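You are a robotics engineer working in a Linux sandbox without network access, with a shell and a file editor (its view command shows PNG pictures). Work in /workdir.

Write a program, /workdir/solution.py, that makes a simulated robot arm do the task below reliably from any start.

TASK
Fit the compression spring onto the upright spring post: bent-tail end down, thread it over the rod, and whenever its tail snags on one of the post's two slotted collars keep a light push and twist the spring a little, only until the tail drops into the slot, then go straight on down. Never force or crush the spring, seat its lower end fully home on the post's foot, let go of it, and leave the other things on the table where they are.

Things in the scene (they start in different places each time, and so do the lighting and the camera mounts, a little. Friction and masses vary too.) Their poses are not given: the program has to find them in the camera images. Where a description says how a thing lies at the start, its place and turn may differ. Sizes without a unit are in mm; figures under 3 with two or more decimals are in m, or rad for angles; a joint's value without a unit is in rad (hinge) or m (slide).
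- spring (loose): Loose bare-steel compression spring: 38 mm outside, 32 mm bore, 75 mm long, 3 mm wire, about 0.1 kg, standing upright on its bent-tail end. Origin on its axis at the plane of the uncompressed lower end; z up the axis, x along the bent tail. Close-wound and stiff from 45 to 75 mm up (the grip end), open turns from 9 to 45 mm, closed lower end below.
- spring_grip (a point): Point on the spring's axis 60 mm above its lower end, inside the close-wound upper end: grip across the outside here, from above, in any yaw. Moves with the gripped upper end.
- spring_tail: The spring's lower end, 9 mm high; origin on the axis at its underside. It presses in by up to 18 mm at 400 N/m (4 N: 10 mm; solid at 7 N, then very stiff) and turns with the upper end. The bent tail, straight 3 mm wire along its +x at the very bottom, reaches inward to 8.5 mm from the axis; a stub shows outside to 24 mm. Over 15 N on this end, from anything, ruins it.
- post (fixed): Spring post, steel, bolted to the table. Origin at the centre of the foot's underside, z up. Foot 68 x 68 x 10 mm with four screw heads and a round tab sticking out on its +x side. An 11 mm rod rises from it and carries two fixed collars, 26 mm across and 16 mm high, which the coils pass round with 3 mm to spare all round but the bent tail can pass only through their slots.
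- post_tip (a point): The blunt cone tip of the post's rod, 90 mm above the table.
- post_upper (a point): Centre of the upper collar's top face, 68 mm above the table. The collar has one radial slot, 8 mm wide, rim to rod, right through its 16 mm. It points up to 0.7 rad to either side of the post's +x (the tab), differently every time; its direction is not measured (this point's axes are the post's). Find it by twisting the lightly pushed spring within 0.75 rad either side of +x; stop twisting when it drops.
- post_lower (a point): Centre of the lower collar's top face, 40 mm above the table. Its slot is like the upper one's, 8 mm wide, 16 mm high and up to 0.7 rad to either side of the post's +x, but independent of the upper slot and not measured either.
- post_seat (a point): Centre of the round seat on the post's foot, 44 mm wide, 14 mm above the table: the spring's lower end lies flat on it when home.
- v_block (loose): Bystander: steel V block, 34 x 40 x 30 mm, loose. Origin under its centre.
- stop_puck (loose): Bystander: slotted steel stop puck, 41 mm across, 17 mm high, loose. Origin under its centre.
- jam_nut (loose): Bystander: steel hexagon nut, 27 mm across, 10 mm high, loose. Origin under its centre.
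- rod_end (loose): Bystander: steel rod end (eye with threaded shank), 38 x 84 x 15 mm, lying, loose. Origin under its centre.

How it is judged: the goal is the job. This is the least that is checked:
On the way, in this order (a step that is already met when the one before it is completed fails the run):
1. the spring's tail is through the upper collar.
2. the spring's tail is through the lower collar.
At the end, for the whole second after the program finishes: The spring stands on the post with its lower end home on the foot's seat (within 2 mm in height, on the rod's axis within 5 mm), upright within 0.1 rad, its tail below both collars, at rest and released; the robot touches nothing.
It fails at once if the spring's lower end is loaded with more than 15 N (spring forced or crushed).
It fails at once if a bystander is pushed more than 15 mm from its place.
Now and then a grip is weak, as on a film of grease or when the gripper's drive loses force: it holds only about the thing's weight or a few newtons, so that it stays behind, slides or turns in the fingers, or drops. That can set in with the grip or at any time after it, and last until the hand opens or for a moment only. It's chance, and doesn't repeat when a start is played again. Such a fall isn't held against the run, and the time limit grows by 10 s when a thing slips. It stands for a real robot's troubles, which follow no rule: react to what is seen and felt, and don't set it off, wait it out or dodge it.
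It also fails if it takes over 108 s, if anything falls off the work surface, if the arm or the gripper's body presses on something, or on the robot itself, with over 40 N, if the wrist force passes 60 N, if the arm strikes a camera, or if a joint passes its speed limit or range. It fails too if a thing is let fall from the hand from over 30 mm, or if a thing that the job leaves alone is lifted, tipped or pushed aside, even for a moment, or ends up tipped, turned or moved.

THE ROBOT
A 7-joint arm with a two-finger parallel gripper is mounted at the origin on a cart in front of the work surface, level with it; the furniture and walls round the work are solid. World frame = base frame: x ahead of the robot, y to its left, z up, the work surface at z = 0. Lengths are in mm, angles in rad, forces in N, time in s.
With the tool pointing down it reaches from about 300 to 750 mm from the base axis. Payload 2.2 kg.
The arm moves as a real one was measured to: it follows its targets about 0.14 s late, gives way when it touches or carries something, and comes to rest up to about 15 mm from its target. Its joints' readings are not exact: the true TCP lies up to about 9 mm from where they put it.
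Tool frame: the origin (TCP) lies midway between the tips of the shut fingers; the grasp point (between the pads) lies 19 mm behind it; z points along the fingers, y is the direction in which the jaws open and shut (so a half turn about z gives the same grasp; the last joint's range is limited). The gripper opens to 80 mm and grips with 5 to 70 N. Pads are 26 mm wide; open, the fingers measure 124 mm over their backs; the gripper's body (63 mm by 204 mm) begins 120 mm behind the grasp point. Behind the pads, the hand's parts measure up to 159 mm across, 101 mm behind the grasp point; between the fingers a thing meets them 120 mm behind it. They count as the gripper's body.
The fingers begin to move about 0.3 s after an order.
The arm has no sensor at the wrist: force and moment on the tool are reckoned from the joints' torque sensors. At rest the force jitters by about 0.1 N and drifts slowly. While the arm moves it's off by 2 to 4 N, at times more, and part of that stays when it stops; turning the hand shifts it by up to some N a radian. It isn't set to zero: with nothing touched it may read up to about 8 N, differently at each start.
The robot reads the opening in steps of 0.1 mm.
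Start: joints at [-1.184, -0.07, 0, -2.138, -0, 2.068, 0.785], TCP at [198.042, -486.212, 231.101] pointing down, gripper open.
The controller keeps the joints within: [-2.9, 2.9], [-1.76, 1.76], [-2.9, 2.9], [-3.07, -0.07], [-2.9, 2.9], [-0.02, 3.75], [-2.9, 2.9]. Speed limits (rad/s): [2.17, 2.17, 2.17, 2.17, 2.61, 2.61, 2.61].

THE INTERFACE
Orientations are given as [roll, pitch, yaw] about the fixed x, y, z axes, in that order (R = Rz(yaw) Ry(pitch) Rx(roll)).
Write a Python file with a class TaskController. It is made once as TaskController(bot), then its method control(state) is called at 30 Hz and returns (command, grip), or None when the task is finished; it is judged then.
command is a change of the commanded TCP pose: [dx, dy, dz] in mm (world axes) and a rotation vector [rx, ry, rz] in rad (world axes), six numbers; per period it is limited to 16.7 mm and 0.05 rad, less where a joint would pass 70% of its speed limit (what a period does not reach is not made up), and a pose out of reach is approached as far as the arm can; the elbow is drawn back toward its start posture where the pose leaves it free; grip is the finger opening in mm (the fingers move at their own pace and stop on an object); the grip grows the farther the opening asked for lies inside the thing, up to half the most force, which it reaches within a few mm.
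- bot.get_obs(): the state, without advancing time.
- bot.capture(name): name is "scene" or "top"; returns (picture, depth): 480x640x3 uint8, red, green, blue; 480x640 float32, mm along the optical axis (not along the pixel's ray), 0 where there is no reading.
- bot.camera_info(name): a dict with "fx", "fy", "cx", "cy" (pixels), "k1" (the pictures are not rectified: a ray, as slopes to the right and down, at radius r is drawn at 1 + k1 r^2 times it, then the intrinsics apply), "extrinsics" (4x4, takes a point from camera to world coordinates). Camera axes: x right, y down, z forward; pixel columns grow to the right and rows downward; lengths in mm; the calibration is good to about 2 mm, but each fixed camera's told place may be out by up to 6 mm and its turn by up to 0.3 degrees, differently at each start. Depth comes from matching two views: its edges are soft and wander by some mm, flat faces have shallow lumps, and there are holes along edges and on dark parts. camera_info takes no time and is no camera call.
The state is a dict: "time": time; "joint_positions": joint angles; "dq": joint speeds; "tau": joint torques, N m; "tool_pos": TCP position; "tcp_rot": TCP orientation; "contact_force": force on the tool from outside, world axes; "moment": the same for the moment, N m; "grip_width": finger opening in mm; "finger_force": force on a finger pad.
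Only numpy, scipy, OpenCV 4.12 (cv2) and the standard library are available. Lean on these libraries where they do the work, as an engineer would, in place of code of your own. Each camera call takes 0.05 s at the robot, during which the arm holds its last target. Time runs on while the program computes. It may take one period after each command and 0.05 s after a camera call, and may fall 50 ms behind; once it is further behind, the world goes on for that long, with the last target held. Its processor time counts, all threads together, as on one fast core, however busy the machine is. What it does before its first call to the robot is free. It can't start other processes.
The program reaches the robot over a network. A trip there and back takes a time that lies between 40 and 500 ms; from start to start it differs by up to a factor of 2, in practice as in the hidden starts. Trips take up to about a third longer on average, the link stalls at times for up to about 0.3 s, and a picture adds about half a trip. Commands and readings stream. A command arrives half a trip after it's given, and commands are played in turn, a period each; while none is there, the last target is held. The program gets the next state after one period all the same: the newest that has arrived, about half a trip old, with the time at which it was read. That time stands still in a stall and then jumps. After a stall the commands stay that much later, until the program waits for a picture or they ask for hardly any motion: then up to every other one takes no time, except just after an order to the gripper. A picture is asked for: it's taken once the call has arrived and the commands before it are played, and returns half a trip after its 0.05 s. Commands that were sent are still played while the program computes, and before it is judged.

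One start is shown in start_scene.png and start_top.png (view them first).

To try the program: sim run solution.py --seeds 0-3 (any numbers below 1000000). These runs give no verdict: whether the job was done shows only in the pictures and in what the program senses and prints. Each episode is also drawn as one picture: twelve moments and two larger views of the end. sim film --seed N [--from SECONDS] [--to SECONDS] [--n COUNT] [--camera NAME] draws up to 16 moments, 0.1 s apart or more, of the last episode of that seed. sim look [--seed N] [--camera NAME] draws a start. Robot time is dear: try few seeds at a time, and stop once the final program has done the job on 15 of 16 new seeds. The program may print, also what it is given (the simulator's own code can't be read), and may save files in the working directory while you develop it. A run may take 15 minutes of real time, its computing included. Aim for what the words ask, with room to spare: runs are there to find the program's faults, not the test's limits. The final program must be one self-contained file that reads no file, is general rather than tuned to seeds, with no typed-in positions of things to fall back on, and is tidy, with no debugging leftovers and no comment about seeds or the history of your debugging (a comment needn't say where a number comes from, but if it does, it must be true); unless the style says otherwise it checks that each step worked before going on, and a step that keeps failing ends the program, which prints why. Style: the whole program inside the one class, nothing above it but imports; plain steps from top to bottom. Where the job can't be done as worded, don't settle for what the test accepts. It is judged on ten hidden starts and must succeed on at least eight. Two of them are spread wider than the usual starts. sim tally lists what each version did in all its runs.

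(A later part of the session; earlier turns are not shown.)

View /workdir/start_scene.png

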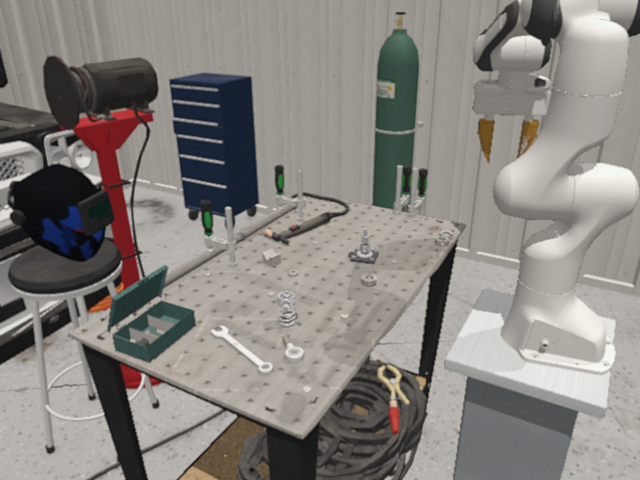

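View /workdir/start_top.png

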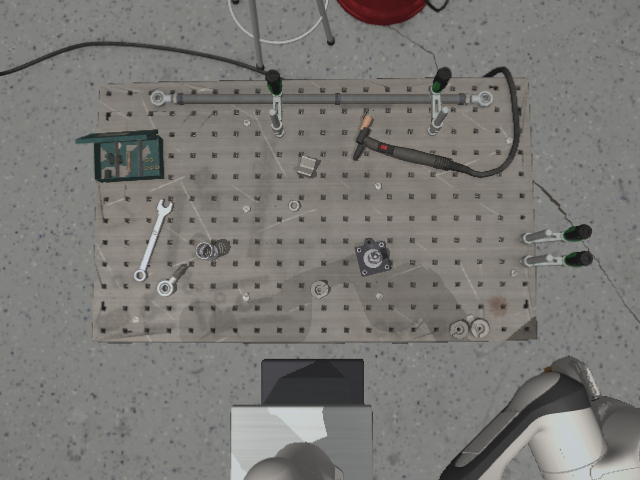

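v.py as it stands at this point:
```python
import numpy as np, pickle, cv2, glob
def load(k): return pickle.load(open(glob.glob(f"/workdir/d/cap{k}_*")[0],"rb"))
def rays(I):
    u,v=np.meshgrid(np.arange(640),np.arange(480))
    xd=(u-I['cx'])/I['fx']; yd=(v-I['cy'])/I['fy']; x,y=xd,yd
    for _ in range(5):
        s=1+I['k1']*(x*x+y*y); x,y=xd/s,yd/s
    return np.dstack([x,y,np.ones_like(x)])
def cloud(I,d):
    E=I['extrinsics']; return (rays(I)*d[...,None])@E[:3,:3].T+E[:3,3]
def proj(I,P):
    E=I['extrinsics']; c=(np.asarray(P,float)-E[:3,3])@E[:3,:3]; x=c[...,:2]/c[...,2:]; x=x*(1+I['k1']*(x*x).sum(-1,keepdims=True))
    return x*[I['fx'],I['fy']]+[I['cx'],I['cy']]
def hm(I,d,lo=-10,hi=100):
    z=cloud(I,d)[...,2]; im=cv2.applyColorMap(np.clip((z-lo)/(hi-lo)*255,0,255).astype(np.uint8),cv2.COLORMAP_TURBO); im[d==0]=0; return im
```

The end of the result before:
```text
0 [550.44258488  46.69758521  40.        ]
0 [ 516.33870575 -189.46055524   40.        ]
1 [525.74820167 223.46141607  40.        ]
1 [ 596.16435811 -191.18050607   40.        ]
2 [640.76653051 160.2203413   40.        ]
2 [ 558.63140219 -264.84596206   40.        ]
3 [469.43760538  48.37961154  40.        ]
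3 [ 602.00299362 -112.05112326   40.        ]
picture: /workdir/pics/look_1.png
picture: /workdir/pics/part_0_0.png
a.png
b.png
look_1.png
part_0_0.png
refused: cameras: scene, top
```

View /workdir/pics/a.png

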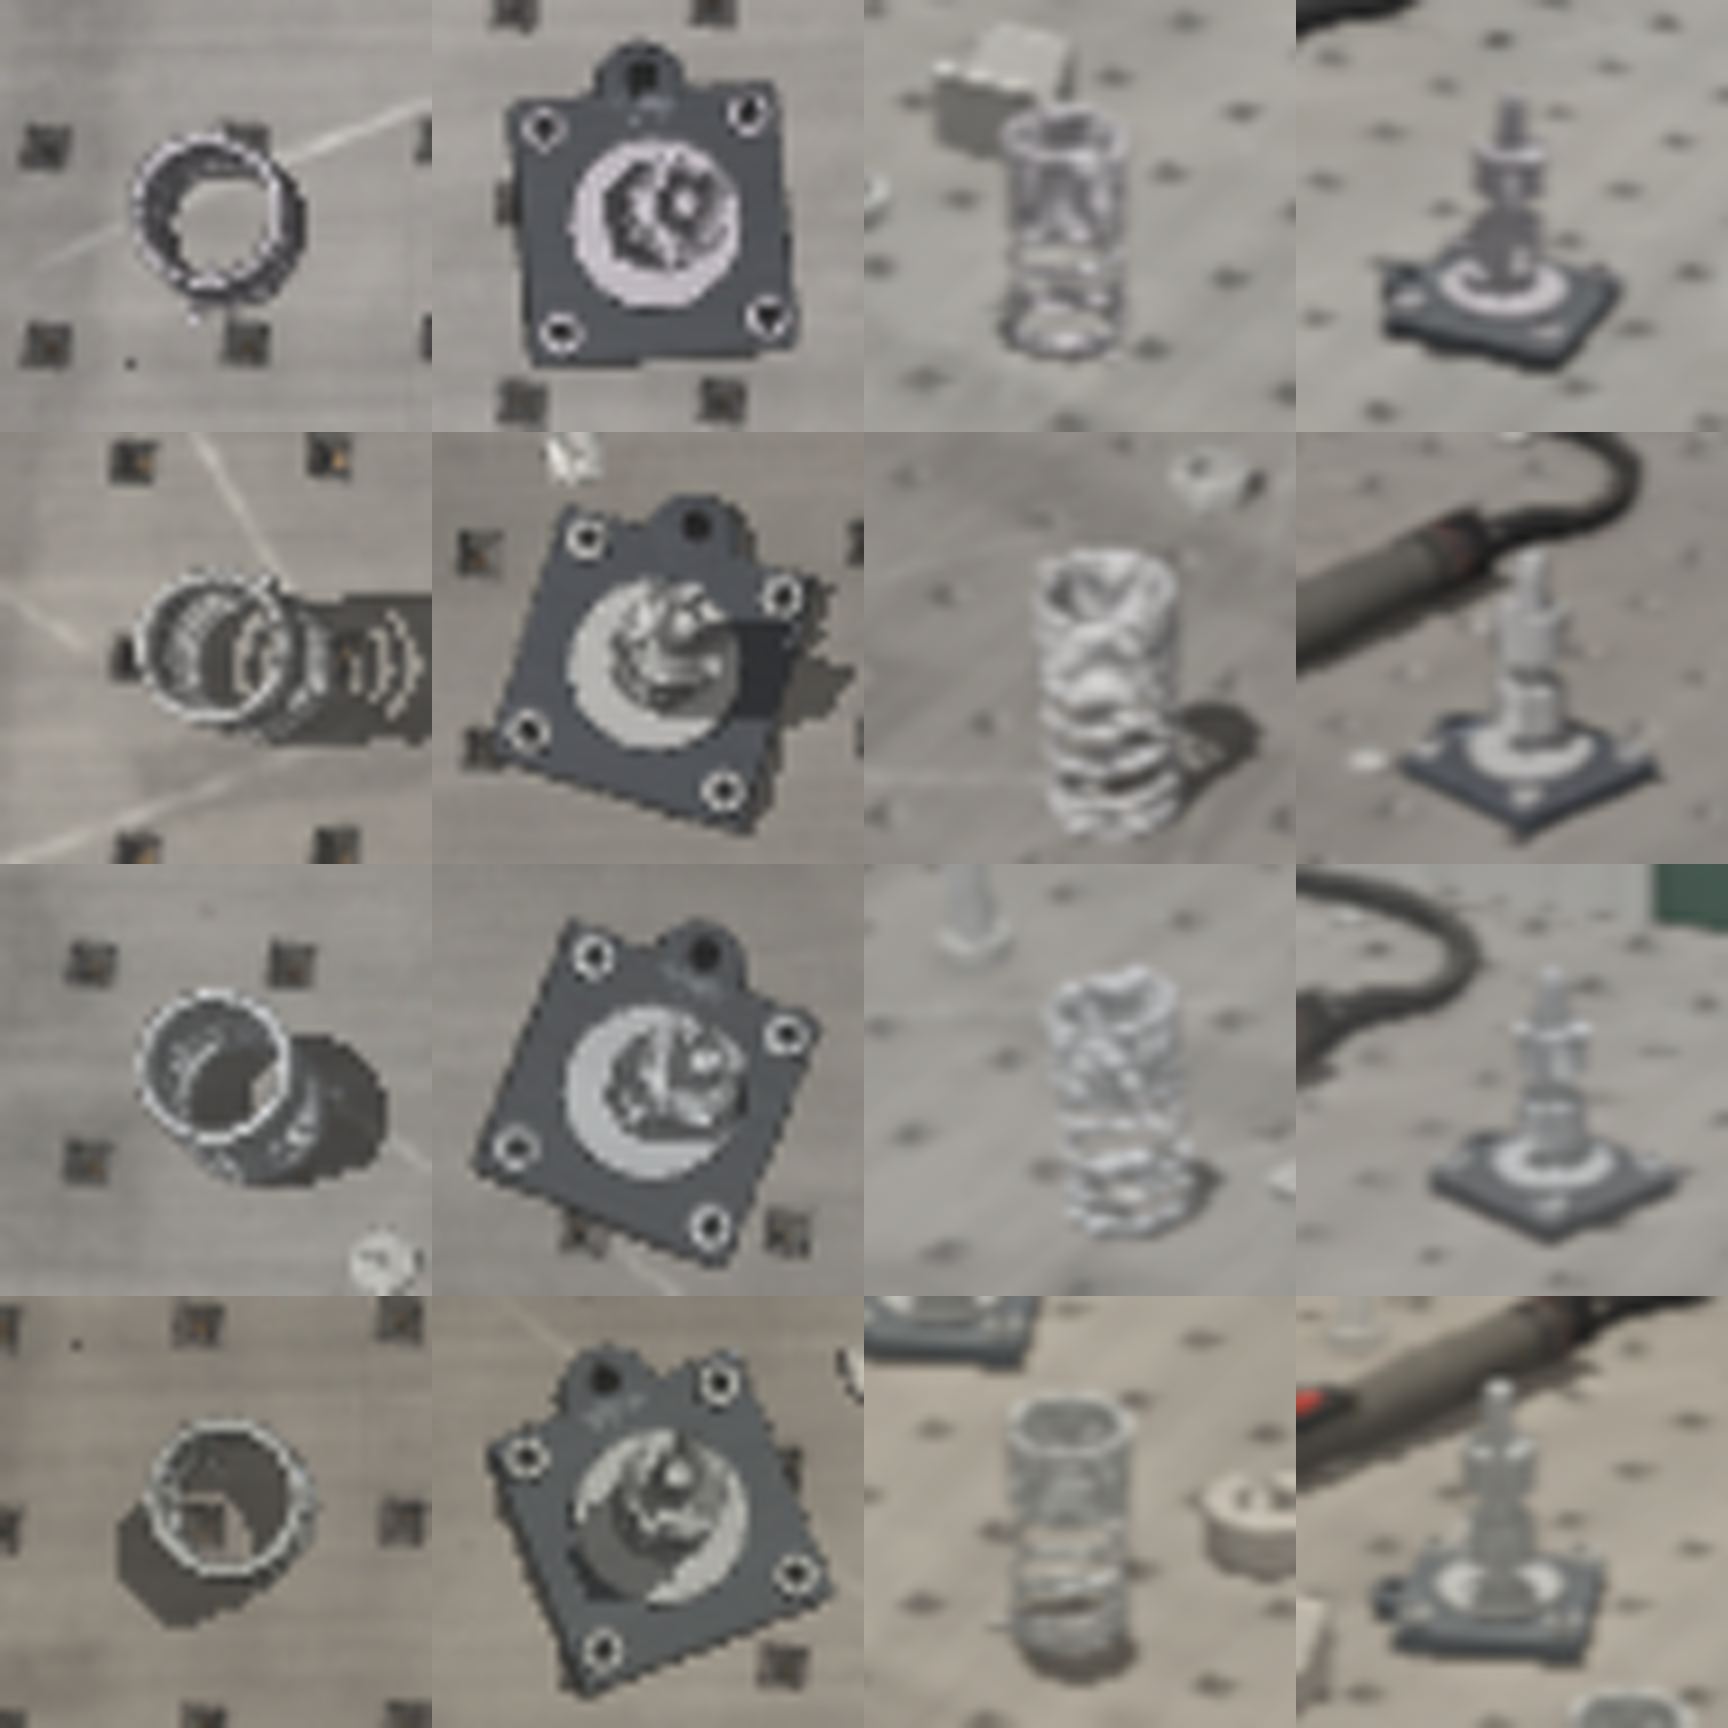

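```bash
cd /workdir; python3 -c "
import cv2
for f in ['look_1','part_0_0']: print(cv2.imread('pics/'+f+'.png').shape)"; time sim look --seed 5 --camera top
```

View /workdir/pics/look_1.png

View /workdir/pics/part_0_0.png

```text
(480, 640, 3)
(675, 1200, 3)
picture: /workdir/pics/look_3.png

real	0m8.541s
user	0m0.044s
sys	0m0.016s
```

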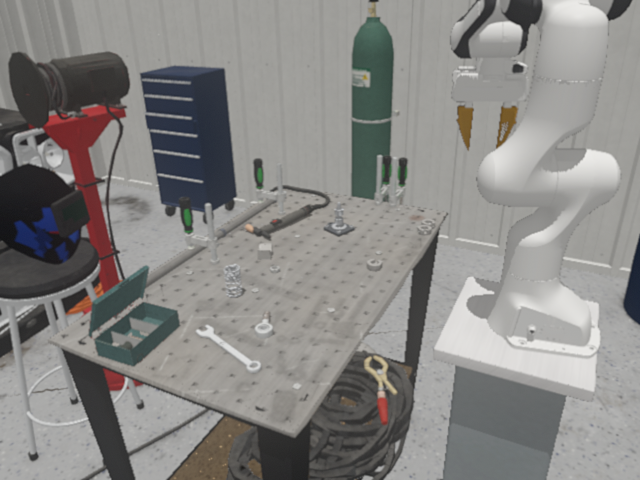

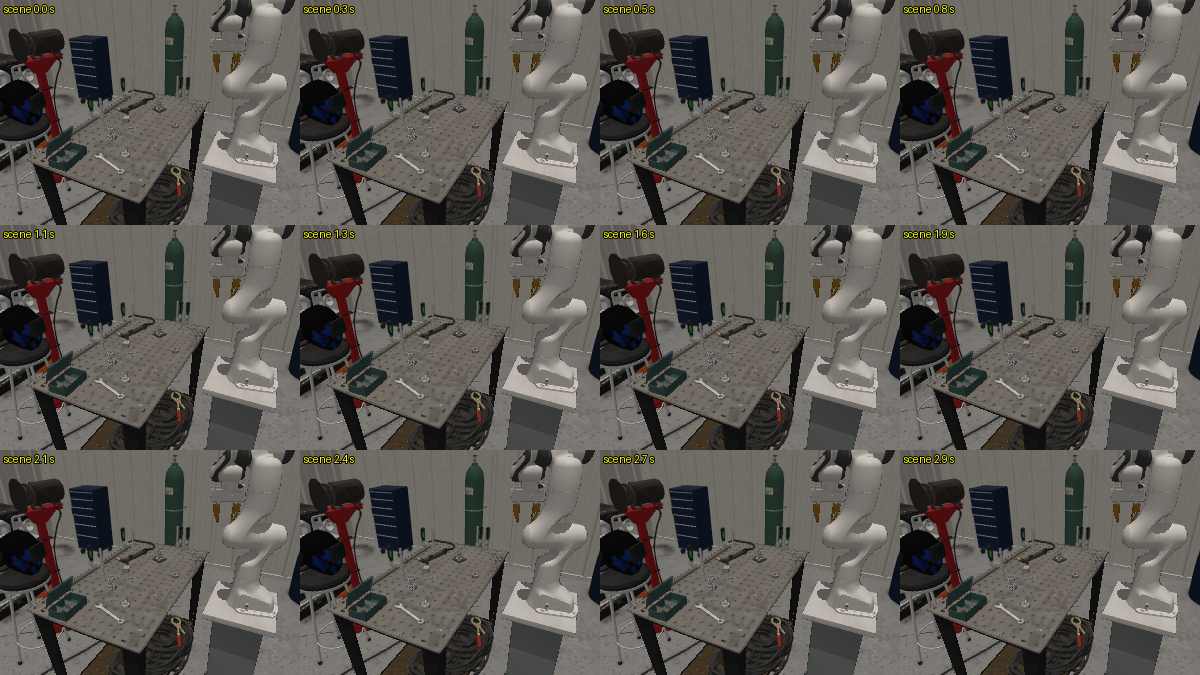

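```bash
cd /workdir; cat > per.py <<'E'
import cv2
import numpy as np
from scipy import ndimage, optimize

class Per:
    def project(self, cam, points):
        info = self.cams[cam]
        pose = info["extrinsics"]
        local = (np.asarray(points, float) - pose[:3, 3]) @ pose[:3, :3]
        ray = local[..., :2] / local[..., 2:]
        ray = ray * (1 + info["k1"] * (ray ** 2).sum(-1, keepdims=True))
        return ray * [info["fx"], info["fy"]] + [info["cx"], info["cy"]]

    def sample(self, cam, image, points):
        pixels = self.project(cam, points)
        return ndimage.map_coordinates(image, [pixels[..., 1], pixels[..., 0]], order=1, mode="nearest")

    def heights(self, cam, depths):
        info = self.cams[cam]
        depths = np.array(depths)
        count = (depths > 0).sum(0)
        depth = depths.sum(0) / np.maximum(count, 1)
        u, v = np.meshgrid(np.arange(640), np.arange(480))
        ray = np.dstack([(u - info["cx"]) / info["fx"], (v - info["cy"]) / info["fy"]])
        ray /= 1 + info["k1"] * (ray ** 2).sum(-1, keepdims=True)
        pose = info["extrinsics"]
        cloud = np.dstack([ray * depth[..., None], depth]) @ pose[:3, :3].T + pose[:3, 3]
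        valid = count > 0
        table = cloud[::4, ::4][valid[::4, ::4]]
        plane = np.zeros(3)
        for band in (25, 10, 5):
            near = table[(np.abs(table[:, 2] - table[:, :2] @ plane[:2] - plane[2]) < band) & (table[:, 0] > 300)]
            plane = np.linalg.lstsq(np.c_[near[:, :2], np.ones(len(near))], near[:, 2], rcond=None)[0]
        cloud[..., 2] -= cloud[..., :2] @ plane[:2] + plane[2]
        return cloud, valid, plane

    def ring(self, centre, radius, z, count=36):
        a = np.arange(count) * 2 * np.pi / count
        c = np.asarray(centre, float)[..., None, :2]
        xy = c + radius * np.c_[np.cos(a), np.sin(a)]
        return np.concatenate([xy, np.full(xy.shape[:-1] + (1,), z)], -1)

    def tall_spots(self, cloud, valid):
        z = np.where(valid, np.clip(cloud[..., 2], 0, 150), 0).astype(np.float32)
        w = cv2.GaussianBlur(valid.astype(np.float32), (0, 0), 5)
        smooth = cv2.GaussianBlur(z, (0, 0), 5) / np.maximum(w, 0.05)
        peaks = (smooth == cv2.dilate(smooth, np.ones((15, 15), np.uint8))) & (smooth > 12) & (smooth < 80)
        return np.argwhere(peaks), smooth
E
python3 -c "
from v import *
from per import *
import time
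for k in range(4):
    D=load(k); p=Per(); p.cams={n:D[n+'_info'] for n in ('top','scene')}
    t=time.time()
    c,val,pl=p.heights('top',[x[1] for x in D['top'][:2]]); print(pl, time.time()-t)
    s,sm=p.tall_spots(c,val)
    c2,val2,pl2=p.heights('scene',[x[1] for x in D['scene'][:2]]); print(pl2)
    P=c2[val2&(c2[...,2]>40)&(c2[...,2]<200)]
    for v,u in s:
        xy=c[v,u]; 
        if not val[v,u] or np.hypot(*xy[:2])>850: continue
        q=P[np.hypot(*(P[:,:2]-xy[:2]).T)<45]
        print((u,v),xy.round(),sm[v,u].round(),len(q), np.percentile(q[:,2],[50,95]).round() if len(q) else '', q[:,:2].mean(0).round() if len(q) else '')
"
```

```text
[ 5.86322582e-04 -3.30193198e-03 -3.89960471e+00] 0.07419562339782715
[ 1.69082684e-03 -2.57555882e-03 -2.32758978e+00]
(np.int64(272), np.int64(121)) [776.  43. 137.] 76.0 144 [63. 75.] [792.  43.]
(np.int64(134), np.int64(140)) [742. 338. 130.] 78.0 500 [ 93. 123.] [764. 344.]
(np.int64(379), np.int64(150)) [ 733. -193.   36.] 20.0 0  
(np.int64(415), np.int64(159)) [ 712. -274.   35.] 23.0 0  
(np.int64(438), np.int64(165)) [ 698. -327.   31.] 22.0 0  
(np.int64(112), np.int64(179)) [678. 421.  22.] 12.0 0  
(np.int64(319), np.int64(192)) [641. -55.  23.] 19.0 0  
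(np.int64(270), np.int64(227)) [562.  58.  21.] 15.0 148 [59. 66.] [553.  50.]
(np.int64(536), np.int64(237)) [ 524. -514.  115.] 54.0 8 [108. 111.] [ 527. -549.]
(np.int64(382), np.int64(245)) [ 515. -192.   67.] 38.0 43 [54. 61.] [ 527. -199.]
(np.int64(299), np.int64(305)) [384.  -6.  13.] 12.0 0  
[ 0.00434891  0.0028128  -1.04284214] 0.06029510498046875
[ 6.60676671e-03  2.41312240e-03 -1.25745777e+01]
(np.int64(384), np.int64(153)) [ 731. -208.   28.] 19.0 0  
(np.int64(407), np.int64(157)) [ 719. -259.   33.] 22.0 0  
(np.int64(434), np.int64(163)) [ 703. -320.   33.] 19.0 0  
(np.int64(313), np.int64(171)) [696. -43.  16.] 16.0 0  
(np.int64(107), np.int64(184)) [681. 435.  13.] 12.0 0  
(np.int64(380), np.int64(209)) [ 595. -189.   76.] 39.0 66 [55. 62.] [ 600. -203.]
(np.int64(191), np.int64(245)) [532. 239.  24.] 23.0 246 [62. 66.] [521. 221.]
(np.int64(536), np.int64(257)) [ 477. -512.  114.] 76.0 17 [112. 119.] [ 490. -539.]
[ 4.13412321e-04 -4.23298941e-04  1.85138097e+00] 0.0416259765625
[ 3.28466474e-03  2.66033174e-03 -5.48415343e+00]
(np.int64(446), np.int64(125)) [ 784. -305.  133.] 78.0 130 [54. 66.] [ 786. -313.]
(np.int64(419), np.int64(169)) [ 711. -265.   32.] 21.0 0  
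(np.int64(447), np.int64(174)) [ 701. -328.   28.] 20.0 0  
(np.int64(104), np.int64(184)) [677. 446.  21.] 12.0 0  
(np.int64(317), np.int64(185)) [676. -36.  21.] 15.0 0  
(np.int64(226), np.int64(197)) [650. 171.  10.] 25.0 194 [60. 65.] [631. 156.]
(np.int64(425), np.int64(235)) [ 558. -269.   74.] 38.0 39 [49. 55.] [ 553. -281.]
(np.int64(545), np.int64(250)) [ 524. -519.   96.] 50.0 12 [134. 137.] [ 522. -551.]
(np.int64(548), np.int64(275)) [ 471. -514.  122.] 62.0 0  
[ 1.32296518e-03  3.07762805e-03 -2.90678380e+00] 0.034947872161865234
[ 6.05451791e-03  2.34054494e-03 -1.05935393e+01]
(np.int64(353), np.int64(133)) [ 759. -140.   19.] 13.0 0  
(np.int64(124), np.int64(135)) [738. 347. 122.] 79.0 447 [ 98. 123.] [761. 350.]
(np.int64(398), np.int64(152)) [ 712. -240.   26.] 19.0 0  
(np.int64(95), np.int64(160)) [707. 443.  20.] 12.0 137 [119. 127.] [746. 445.]
(np.int64(431), np.int64(161)) [ 690. -313.   28.] 19.0 0  
(np.int64(91), np.int64(177)) [667. 449.  29.] 16.0 0  
(np.int64(303), np.int64(181)) [651. -25.  21.] 16.0 0  
(np.int64(343), np.int64(198)) [ 604. -111.   73.] 41.0 50 [55. 65.] [ 622. -126.]
(np.int64(530), np.int64(232)) [ 520. -503.  104.] 47.0 10 [106. 114.] [ 522. -540.]
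(np.int64(265), np.int64(256)) [483.  62.  28.] 14.0 137 [62. 67.] [479.  39.]
(np.int64(535), np.int64(257)) [ 467. -507.  115.] 69.0 9 [109. 115.] [ 490. -539.]
(np.int64(276), np.int64(260)) [474.  38.  27.] 13.0 158 [61. 66.] [480.  35.]
```

```bash
cd /workdir; cat >> per.py <<'E'

    def patch(self, cam, image, centre, z, half, step=1.0):
        g = np.arange(-half, half + step / 2, step)
        x, y = np.meshgrid(g + centre[0], g + centre[1])
        px = self.project(cam, np.dstack([x, y, np.full_like(x, z)])).astype(np.float32)
        return cv2.remap(image, px, None, cv2.INTER_LINEAR, borderMode=cv2.BORDER_REPLICATE)

    def foot_model(self, x, y, yaw):
        u, v = x * np.cos(yaw) + y * np.sin(yaw), y * np.cos(yaw) - x * np.sin(yaw)
        outline = np.minimum(np.maximum(abs(u), abs(v)) - 34, np.hypot(u - 36.5, v) - 11)
        cutouts = np.minimum(np.hypot(u, v) - 22, np.hypot(abs(u) - 25.5, abs(v) - 25.5) - 4.5)
        return np.clip(0.5 - np.maximum(outline, -cutouts) / 4, 0, 1)

    def find_post(self, picture, spots, plane):
        log = np.log(picture + 5)
        dark_blue = log[..., 2] - log[..., 0] - 0.15 * log[..., 1]
        x, y = np.meshgrid(*[np.arange(-52, 53, 2.0)] * 2)
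        yaws = np.arange(-np.pi, np.pi, 0.15)
        models = [self.foot_model(x, y, yaw).astype(np.float32) for yaw in yaws]
        best = (0, None)
        for spot in spots:
            z = 10 + plane @ [spot[0], spot[1], 1]
            view = self.patch("top", dark_blue, spot, z, 72, 2.0)
            for yaw, model in zip(yaws, models):
                _, score, _, at = cv2.minMaxLoc(cv2.matchTemplate(view, model, cv2.TM_CCOEFF_NORMED))
                if score > best[0]:
                    best = (score, np.r_[spot[:2] + 2.0 * np.array(at) - 20, yaw], z)
        score, pose, z = best
        view = self.patch("top", dark_blue, pose, z, 52).ravel()
        x, y = (g.ravel() for g in np.meshgrid(*[np.arange(-52, 53.0)] * 2))
        fit = optimize.least_squares(lambda p: p[3] + p[4] * self.foot_model(x - p[0], y - p[1], p[2]) - view,
                                     [0, 0, pose[2], np.median(view), 0.2], loss="soft_l1", f_scale=0.05).x
        return pose[:2] + fit[:2], fit[2], score

    def find_spring(self, picture, spots, plane, side):
        gray = np.log(picture.mean(2) + 5)
        out=[]
        for spot in spots:
            near = side[np.hypot(*(side[:, :2] - spot[:2]).T) < 50]
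            if len(near) < 30 or np.percentile(near[:, 2], 90) > 90: continue
            z = 73.5 + plane @ [spot[0], spot[1], 1]
            grid = spot[:2] + np.dstack(np.meshgrid(*[np.arange(-28, 29.0)] * 2)).reshape(-1, 2)
            def score(c):
                inner, wire, outer = (self.sample("top", gray, self.ring(c, r, z)) for r in (14, 17.5, 21))
                return np.clip(wire - inner, -0.3, 0.3).mean(-1) + np.clip(wire - outer, -0.3, 0.3).mean(-1)
            c = grid[score(grid).argmax()]
            grid = c + np.dstack(np.meshgrid(*[np.arange(-1, 1.1, .2)] * 2)).reshape(-1, 2)
            s=score(grid)
            out.append((s.max(), grid[s.argmax()]))
        return sorted(out,key=lambda a:-a[0])

    def locate(self, top, scene):
        cloud, valid, plane = self.heights("top", [x[1] for x in top])
        s, sm = self.tall_spots(cloud, valid)
        pic = top[0][0].astype(np.float32)
        zs = cv2.dilate(np.where(valid, -np.abs(cloud[...,2]-40), -1e4).astype(np.float32), np.ones((1,1)))
        spots=[]
        for v,u in s:
            w=(slice(max(v-3,0),v+4),slice(max(u-3,0),u+5))
            if valid[w].any():
                p=np.median(cloud[w][valid[w]],0)
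                if 250<np.hypot(*p[:2])<820: spots.append(np.r_[p[:2],sm[v,u]])
        c2, v2, pl2 = self.heights("scene", [x[1] for x in scene])
        side = c2[v2 & (c2[..., 2] > 40) & (c2[..., 2] < 200)]
        post = self.find_post(pic, [p for p in spots if p[2]>25], plane)
        spring = self.find_spring(pic, [p for p in spots if np.hypot(*(p[:2]-post[0]))>45], plane, side)
        return post, spring, plane, pl2
E
sed -i 's/smooth > 12/smooth > 9/' per.py
python3 -c "
from v import *
from per import *
import time
for k in range(4):
    D=load(k); p=Per(); p.cams={n:D[n+'_info'] for n in ('top','scene')}
    t=time.time()
    print(p.locate(D['top'][:2],D['scene'][:2])[:2],time.time()-t)
"
```

```text
((array([ 517.48972451, -193.13379077]), np.float64(0.06665083683828284), 0.8579614162445068), [(np.float32(0.34618312), array([550.88955932,  49.0634564 ])), (np.float32(0.14488724), array([785.4301816 ,  48.92658538]))]) 0.5543780326843262
((array([ 597.62094875, -195.58243865]), np.float64(-0.33095383050533794), 0.8962541818618774), [(np.float32(0.44128293), array([525.47462288, 219.95225926]))]) 0.38725876808166504
((array([ 559.53514959, -269.38027836]), np.float64(-0.39049645861514887), 0.8588463068008423), [(np.float32(0.4764198), array([641.89659238, 159.01102636]))]) 0.47699546813964844
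((array([ 606.53407675, -115.86351771]), np.float64(0.3557142440975455), 0.8259125351905823), [(np.float32(0.44113377), array([473.13143713,  45.18278478])), (np.float32(0.44101334), array([473.08243984,  45.16979159]))]) 0.4748973846435547
```

```bash
cd /workdir; cat > base.py <<'E'
import pickle, os, time
from scipy.spatial.transform import Rotation as Rot
class Base(Per):
    def __init__(s, bot):
        s.bot=bot; s.cams={n:bot.camera_info(n) for n in ("top","scene")}
        s.st=bot.get_obs(); s.cp=s.st["tool_pos"].copy(); s.cR=Rot.from_euler("xyz",s.st["tcp_rot"]); s.yaw=s.st["tcp_rot"][2]
        s.sp=s.cp.copy(); s.grip=80.; s.log=[]; s.pics=[]; s.tag=""; s.gen=s.steps(); s.extra={}
    def snap(s,cam,tag=""):
        r=s.bot.capture(cam); s.pics.append((cam,tag,r,s.bot.get_obs())); return r
    def control(s,st):
        s.st=st
        try: next(s.gen)
        except StopIteration:
            pickle.dump(dict(log=s.log,pics=s.pics,cams=s.cams,extra=s.extra),open(f"/workdir/d/{s.NAME}_{int(s.cams['top']['extrinsics'][0,3]*100)}.pkl","wb")); print("saved",int(s.cams['top']['extrinsics'][0,3]*100))
            return None
        d=s.cp-s.sp; s.sp=s.cp.copy()
        R=s.target_rot(); r=(R*s.cR.inv()).as_rotvec(); s.cR=R
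        s.log.append((s.tag,st,s.cp.copy(),s.yaw,s.grip))
        return np.r_[d,r],s.grip
    tilt=np.zeros(3)
    def target_rot(s): return Rot.from_rotvec(s.tilt)*Rot.from_euler("xyz",[np.pi,0,s.yaw])
    def wait(s,t):
        for _ in range(int(t*30)): yield
    def ramp(s,p,yaw=None,v=250,w=1.0,smooth=True,tilt=None):
        p0,y0,t0=s.cp.copy(),s.yaw,s.tilt.copy(); p=np.array(p,float); yaw=y0 if yaw is None else yaw; tilt=t0 if tilt is None else np.array(tilt)
        n=int(max(np.linalg.norm(p-p0)/v,(abs(yaw-y0)+np.linalg.norm(tilt-t0))/w)*30*(1.4 if smooth else 1))+(8 if smooth else 1)
        for i in range(1,n+1):
            a=i/n
            if smooth: a=a*a*(3-2*a)
            s.cp=p0+(p-p0)*a; s.yaw=y0+(yaw-y0)*a; s.tilt=t0+(tilt-t0)*a; yield
E
cat > e1.py <<'E'
class TaskController(Base):
    NAME="e1"
    def steps(s):
        top=[s.snap("top") for _ in range(2)]; sc=[s.snap("scene") for _ in range(2)]
        post,spring,pl,pl2=s.locate(top,sc); print(post,spring,pl,pl2); P=post[0]; S=spring[0][1]; s.extra.update(P=P,S=S,pl=pl,pl2=pl2,pyaw=post[1])
        s.tag="go"; yield from s.ramp([380,-300,260],-0.5); yield from s.ramp([*P,150],0); yield from s.wait(1.5)
        s.snap("scene","above"); s.snap("top","above")
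        for ax in range(3):
            e=np.eye(3)[ax]
            s.tag=f"ramp{ax}"
            yield from s.ramp(s.cp+20*e,v=10,smooth=False); yield from s.wait(1)
            yield from s.ramp(s.cp-20*e,v=10,smooth=False); yield from s.wait(1)
        s.tag="twist"
        yield from s.ramp(s.cp,0.7,w=.3,smooth=False); yield from s.wait(1)
        yield from s.ramp(s.cp,0,w=.3,smooth=False); yield from s.wait(1)
        s.tag="down"
        yield from s.ramp([*P,73],v=60); yield from s.wait(1); s.snap("scene","rod")
        s.tag="close"
        for g in np.arange(80,7,-0.6):
            s.grip=g; yield
        yield from s.wait(1); s.snap("scene","rodgrip")
        s.tag="push"
        yield from s.ramp(s.cp+[0,6,0],v=5,smooth=False); yield from s.wait(.5)
        yield from s.ramp(s.cp+[0,-12,0],v=5,smooth=False); yield from s.wait(.5)
        yield from s.ramp(s.cp+[0,6,0],v=5,smooth=False); yield from s.wait(.5)
        s.tag="open"; s.grip=80; yield from s.wait(1.5)
        s.tag="tospring"
        yield from s.ramp([*P,130]); yield from s.ramp([*S,130]); yield from s.wait(.7); s.snap("scene","over")
        yield from s.ramp([*S,43],v=80); yield from s.wait(.7); s.snap("scene","around")
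        s.tag="grip"; s.grip=30; yield from s.wait(2); s.snap("scene","gripped")
        s.tag="lift"; yield from s.ramp([*S,83],v=60); yield from s.wait(.5)
        s.tag="rot"
        yield from s.ramp(s.cp,-1.6)
        for y in np.arange(-1.6,3.3,0.4):
            yield from s.ramp(s.cp,y); yield from s.wait(.2); s.snap("scene","rot")
        s.tag="show"
        yield from s.ramp([*S,300],1.5)
        yield from s.ramp([190,620,450],1.5); yield from s.wait(.3)
        for y in (1.5,2.3,3.1,3.9):
            yield from s.ramp(s.cp,y); yield from s.wait(.2); s.snap("scene","close")
        yield from s.ramp([*S,300],1.5)
        yield from s.ramp([*S,60],1.5)
E
cat per.py base.py e1.py > r.py; sim run r.py --seeds 1
```

```text
seed 1: ran (97.02 s, 0.3 s of it while the program computed)
  peaks (forces smoothed over 0.04 s; joint_speed as a share of its limit): {'wrist_N': 7.29, 'joint_speed': 0.37}
  printed:
    (array([ 606.53407675, -115.86351771]), np.float64(0.3557142440975455), 0.8259125351905823) [(np.float32(0.44113377), array([473.13143713,  45.18278478])), (np.float32(0.44101334), array([473.08243984,  45.16979159]))] [ 1.32296518e-03  3.07762805e-03 -2.90678380e+00] [ 6.32211875e-03  3.18567001e-03 -1.07973242e+01]
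    saved 42516
seed 1 drawn, picture: /workdir/pics/film_5_1.png
1 run
```

```bash
cd /workdir; cat >> v.py <<'E'
def L(name):
    D=pickle.load(open(glob.glob(f"/workdir/d/{name}*")[0],"rb")); g=D['log']
    A={k:np.array([x[1][k] for x in g]) for k in g[0][1]}
    A['tag']=np.array([x[0] for x in g]); A['cp']=np.array([x[2] for x in g]); A['yaw']=np.array([x[3] for x in g]); A['grip']=np.array([x[4] for x in g])
    return D,A
def plot(t,panels,f,tags=None,W=1700,H=230):
    ims=[]
    for name,Y in panels:
        Y=np.asarray(Y,float).reshape(len(t),-1); im=np.full((H,W,3),255,np.uint8); lo,hi=np.nanmin(Y),np.nanmax(Y); hi+=1e-6
        X=((t-t[0])/(t[-1]-t[0])*(W-70)+60)
        st=10**np.floor(np.log10((hi-lo)/3)); st*= 5 if (hi-lo)/st>20 else 2 if (hi-lo)/st>9 else 1
        for g in np.arange(np.ceil(lo/st)*st,hi,st):
            y=int(H-10-(g-lo)/(hi-lo)*(H-25)); cv2.line(im,(60,y),(W,y),(220,220,220)); cv2.putText(im,f"{g:.4g}" if abs(g)>1e-9 else "0",(2,y+4),0,.42,(0,0,0))
        ts=max(1,int((t[-1]-t[0])/25))
        for g in np.arange(np.ceil(t[0]),t[-1],ts):
            x=int((g-t[0])/(t[-1]-t[0])*(W-70)+60); cv2.line(im,(x,0),(x,H),(235,235,235)); cv2.putText(im,f"{g:.0f}",(x,H-2),0,.4,(0,0,0))
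        if tags is not None:
            for j,i in enumerate(np.flatnonzero(np.r_[True,tags[1:]!=tags[:-1]])):
                cv2.line(im,(int(X[i]),0),(int(X[i]),H),(160,160,160)); cv2.putText(im,tags[i],(int(X[i])+2,26+12*(j%3)),0,.4,(90,90,90))
        for j in range(Y.shape[1]):
            cv2.polylines(im,[np.c_[X,H-10-(Y[:,j]-lo)/(hi-lo)*(H-25)].astype(np.int32)],False,[(0,0,255),(0,160,0),(255,0,0),(0,0,0),(200,0,200),(0,180,220),(200,200,0)][j],1,cv2.LINE_AA)
        cv2.putText(im,name,(70,12),0,.5,(0,0,0)); cv2.line(im,(0,H-1),(W,H-1),(0,0,0)); ims.append(im)
    cv2.imwrite(f,np.vstack(ims))
def wrap(a): return (a+np.pi)%(2*np.pi)-np.pi
E
python3 -c "
from v import *
D,A=L('e1'); 
for f,m in (('a',(A['time']>6)&(A['time']<33)),('b',(A['time']>31)&(A['time']<60))):
  r=np.c_[wrap(A['tcp_rot'][:,0]-np.pi),A['tcp_rot'][:,1],wrap(A['tcp_rot'][:,2]-A['yaw'])]
  plot(A['time'][m],[('pos-cmd',np.clip(A['tool_pos']-A['cp'],-15,15)[m]),('pos',np.clip(A['tool_pos']-np.r_[D['extra']['P'],150 if f=='a' else 73],-25,25)[m]),('rot err',np.clip(r[m],-.08,.08)),('F',A['contact_force'][m]),('M',A['moment'][m]),('grip',np.c_[A['grip_width'],A['finger_force'],A['grip']][m])],f'pics/{f}.png',A['tag'][m],H=260)
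"
```

View /workdir/pics/a.png

View /workdir/pics/b.png

View /workdir/pics/film_5_1.png

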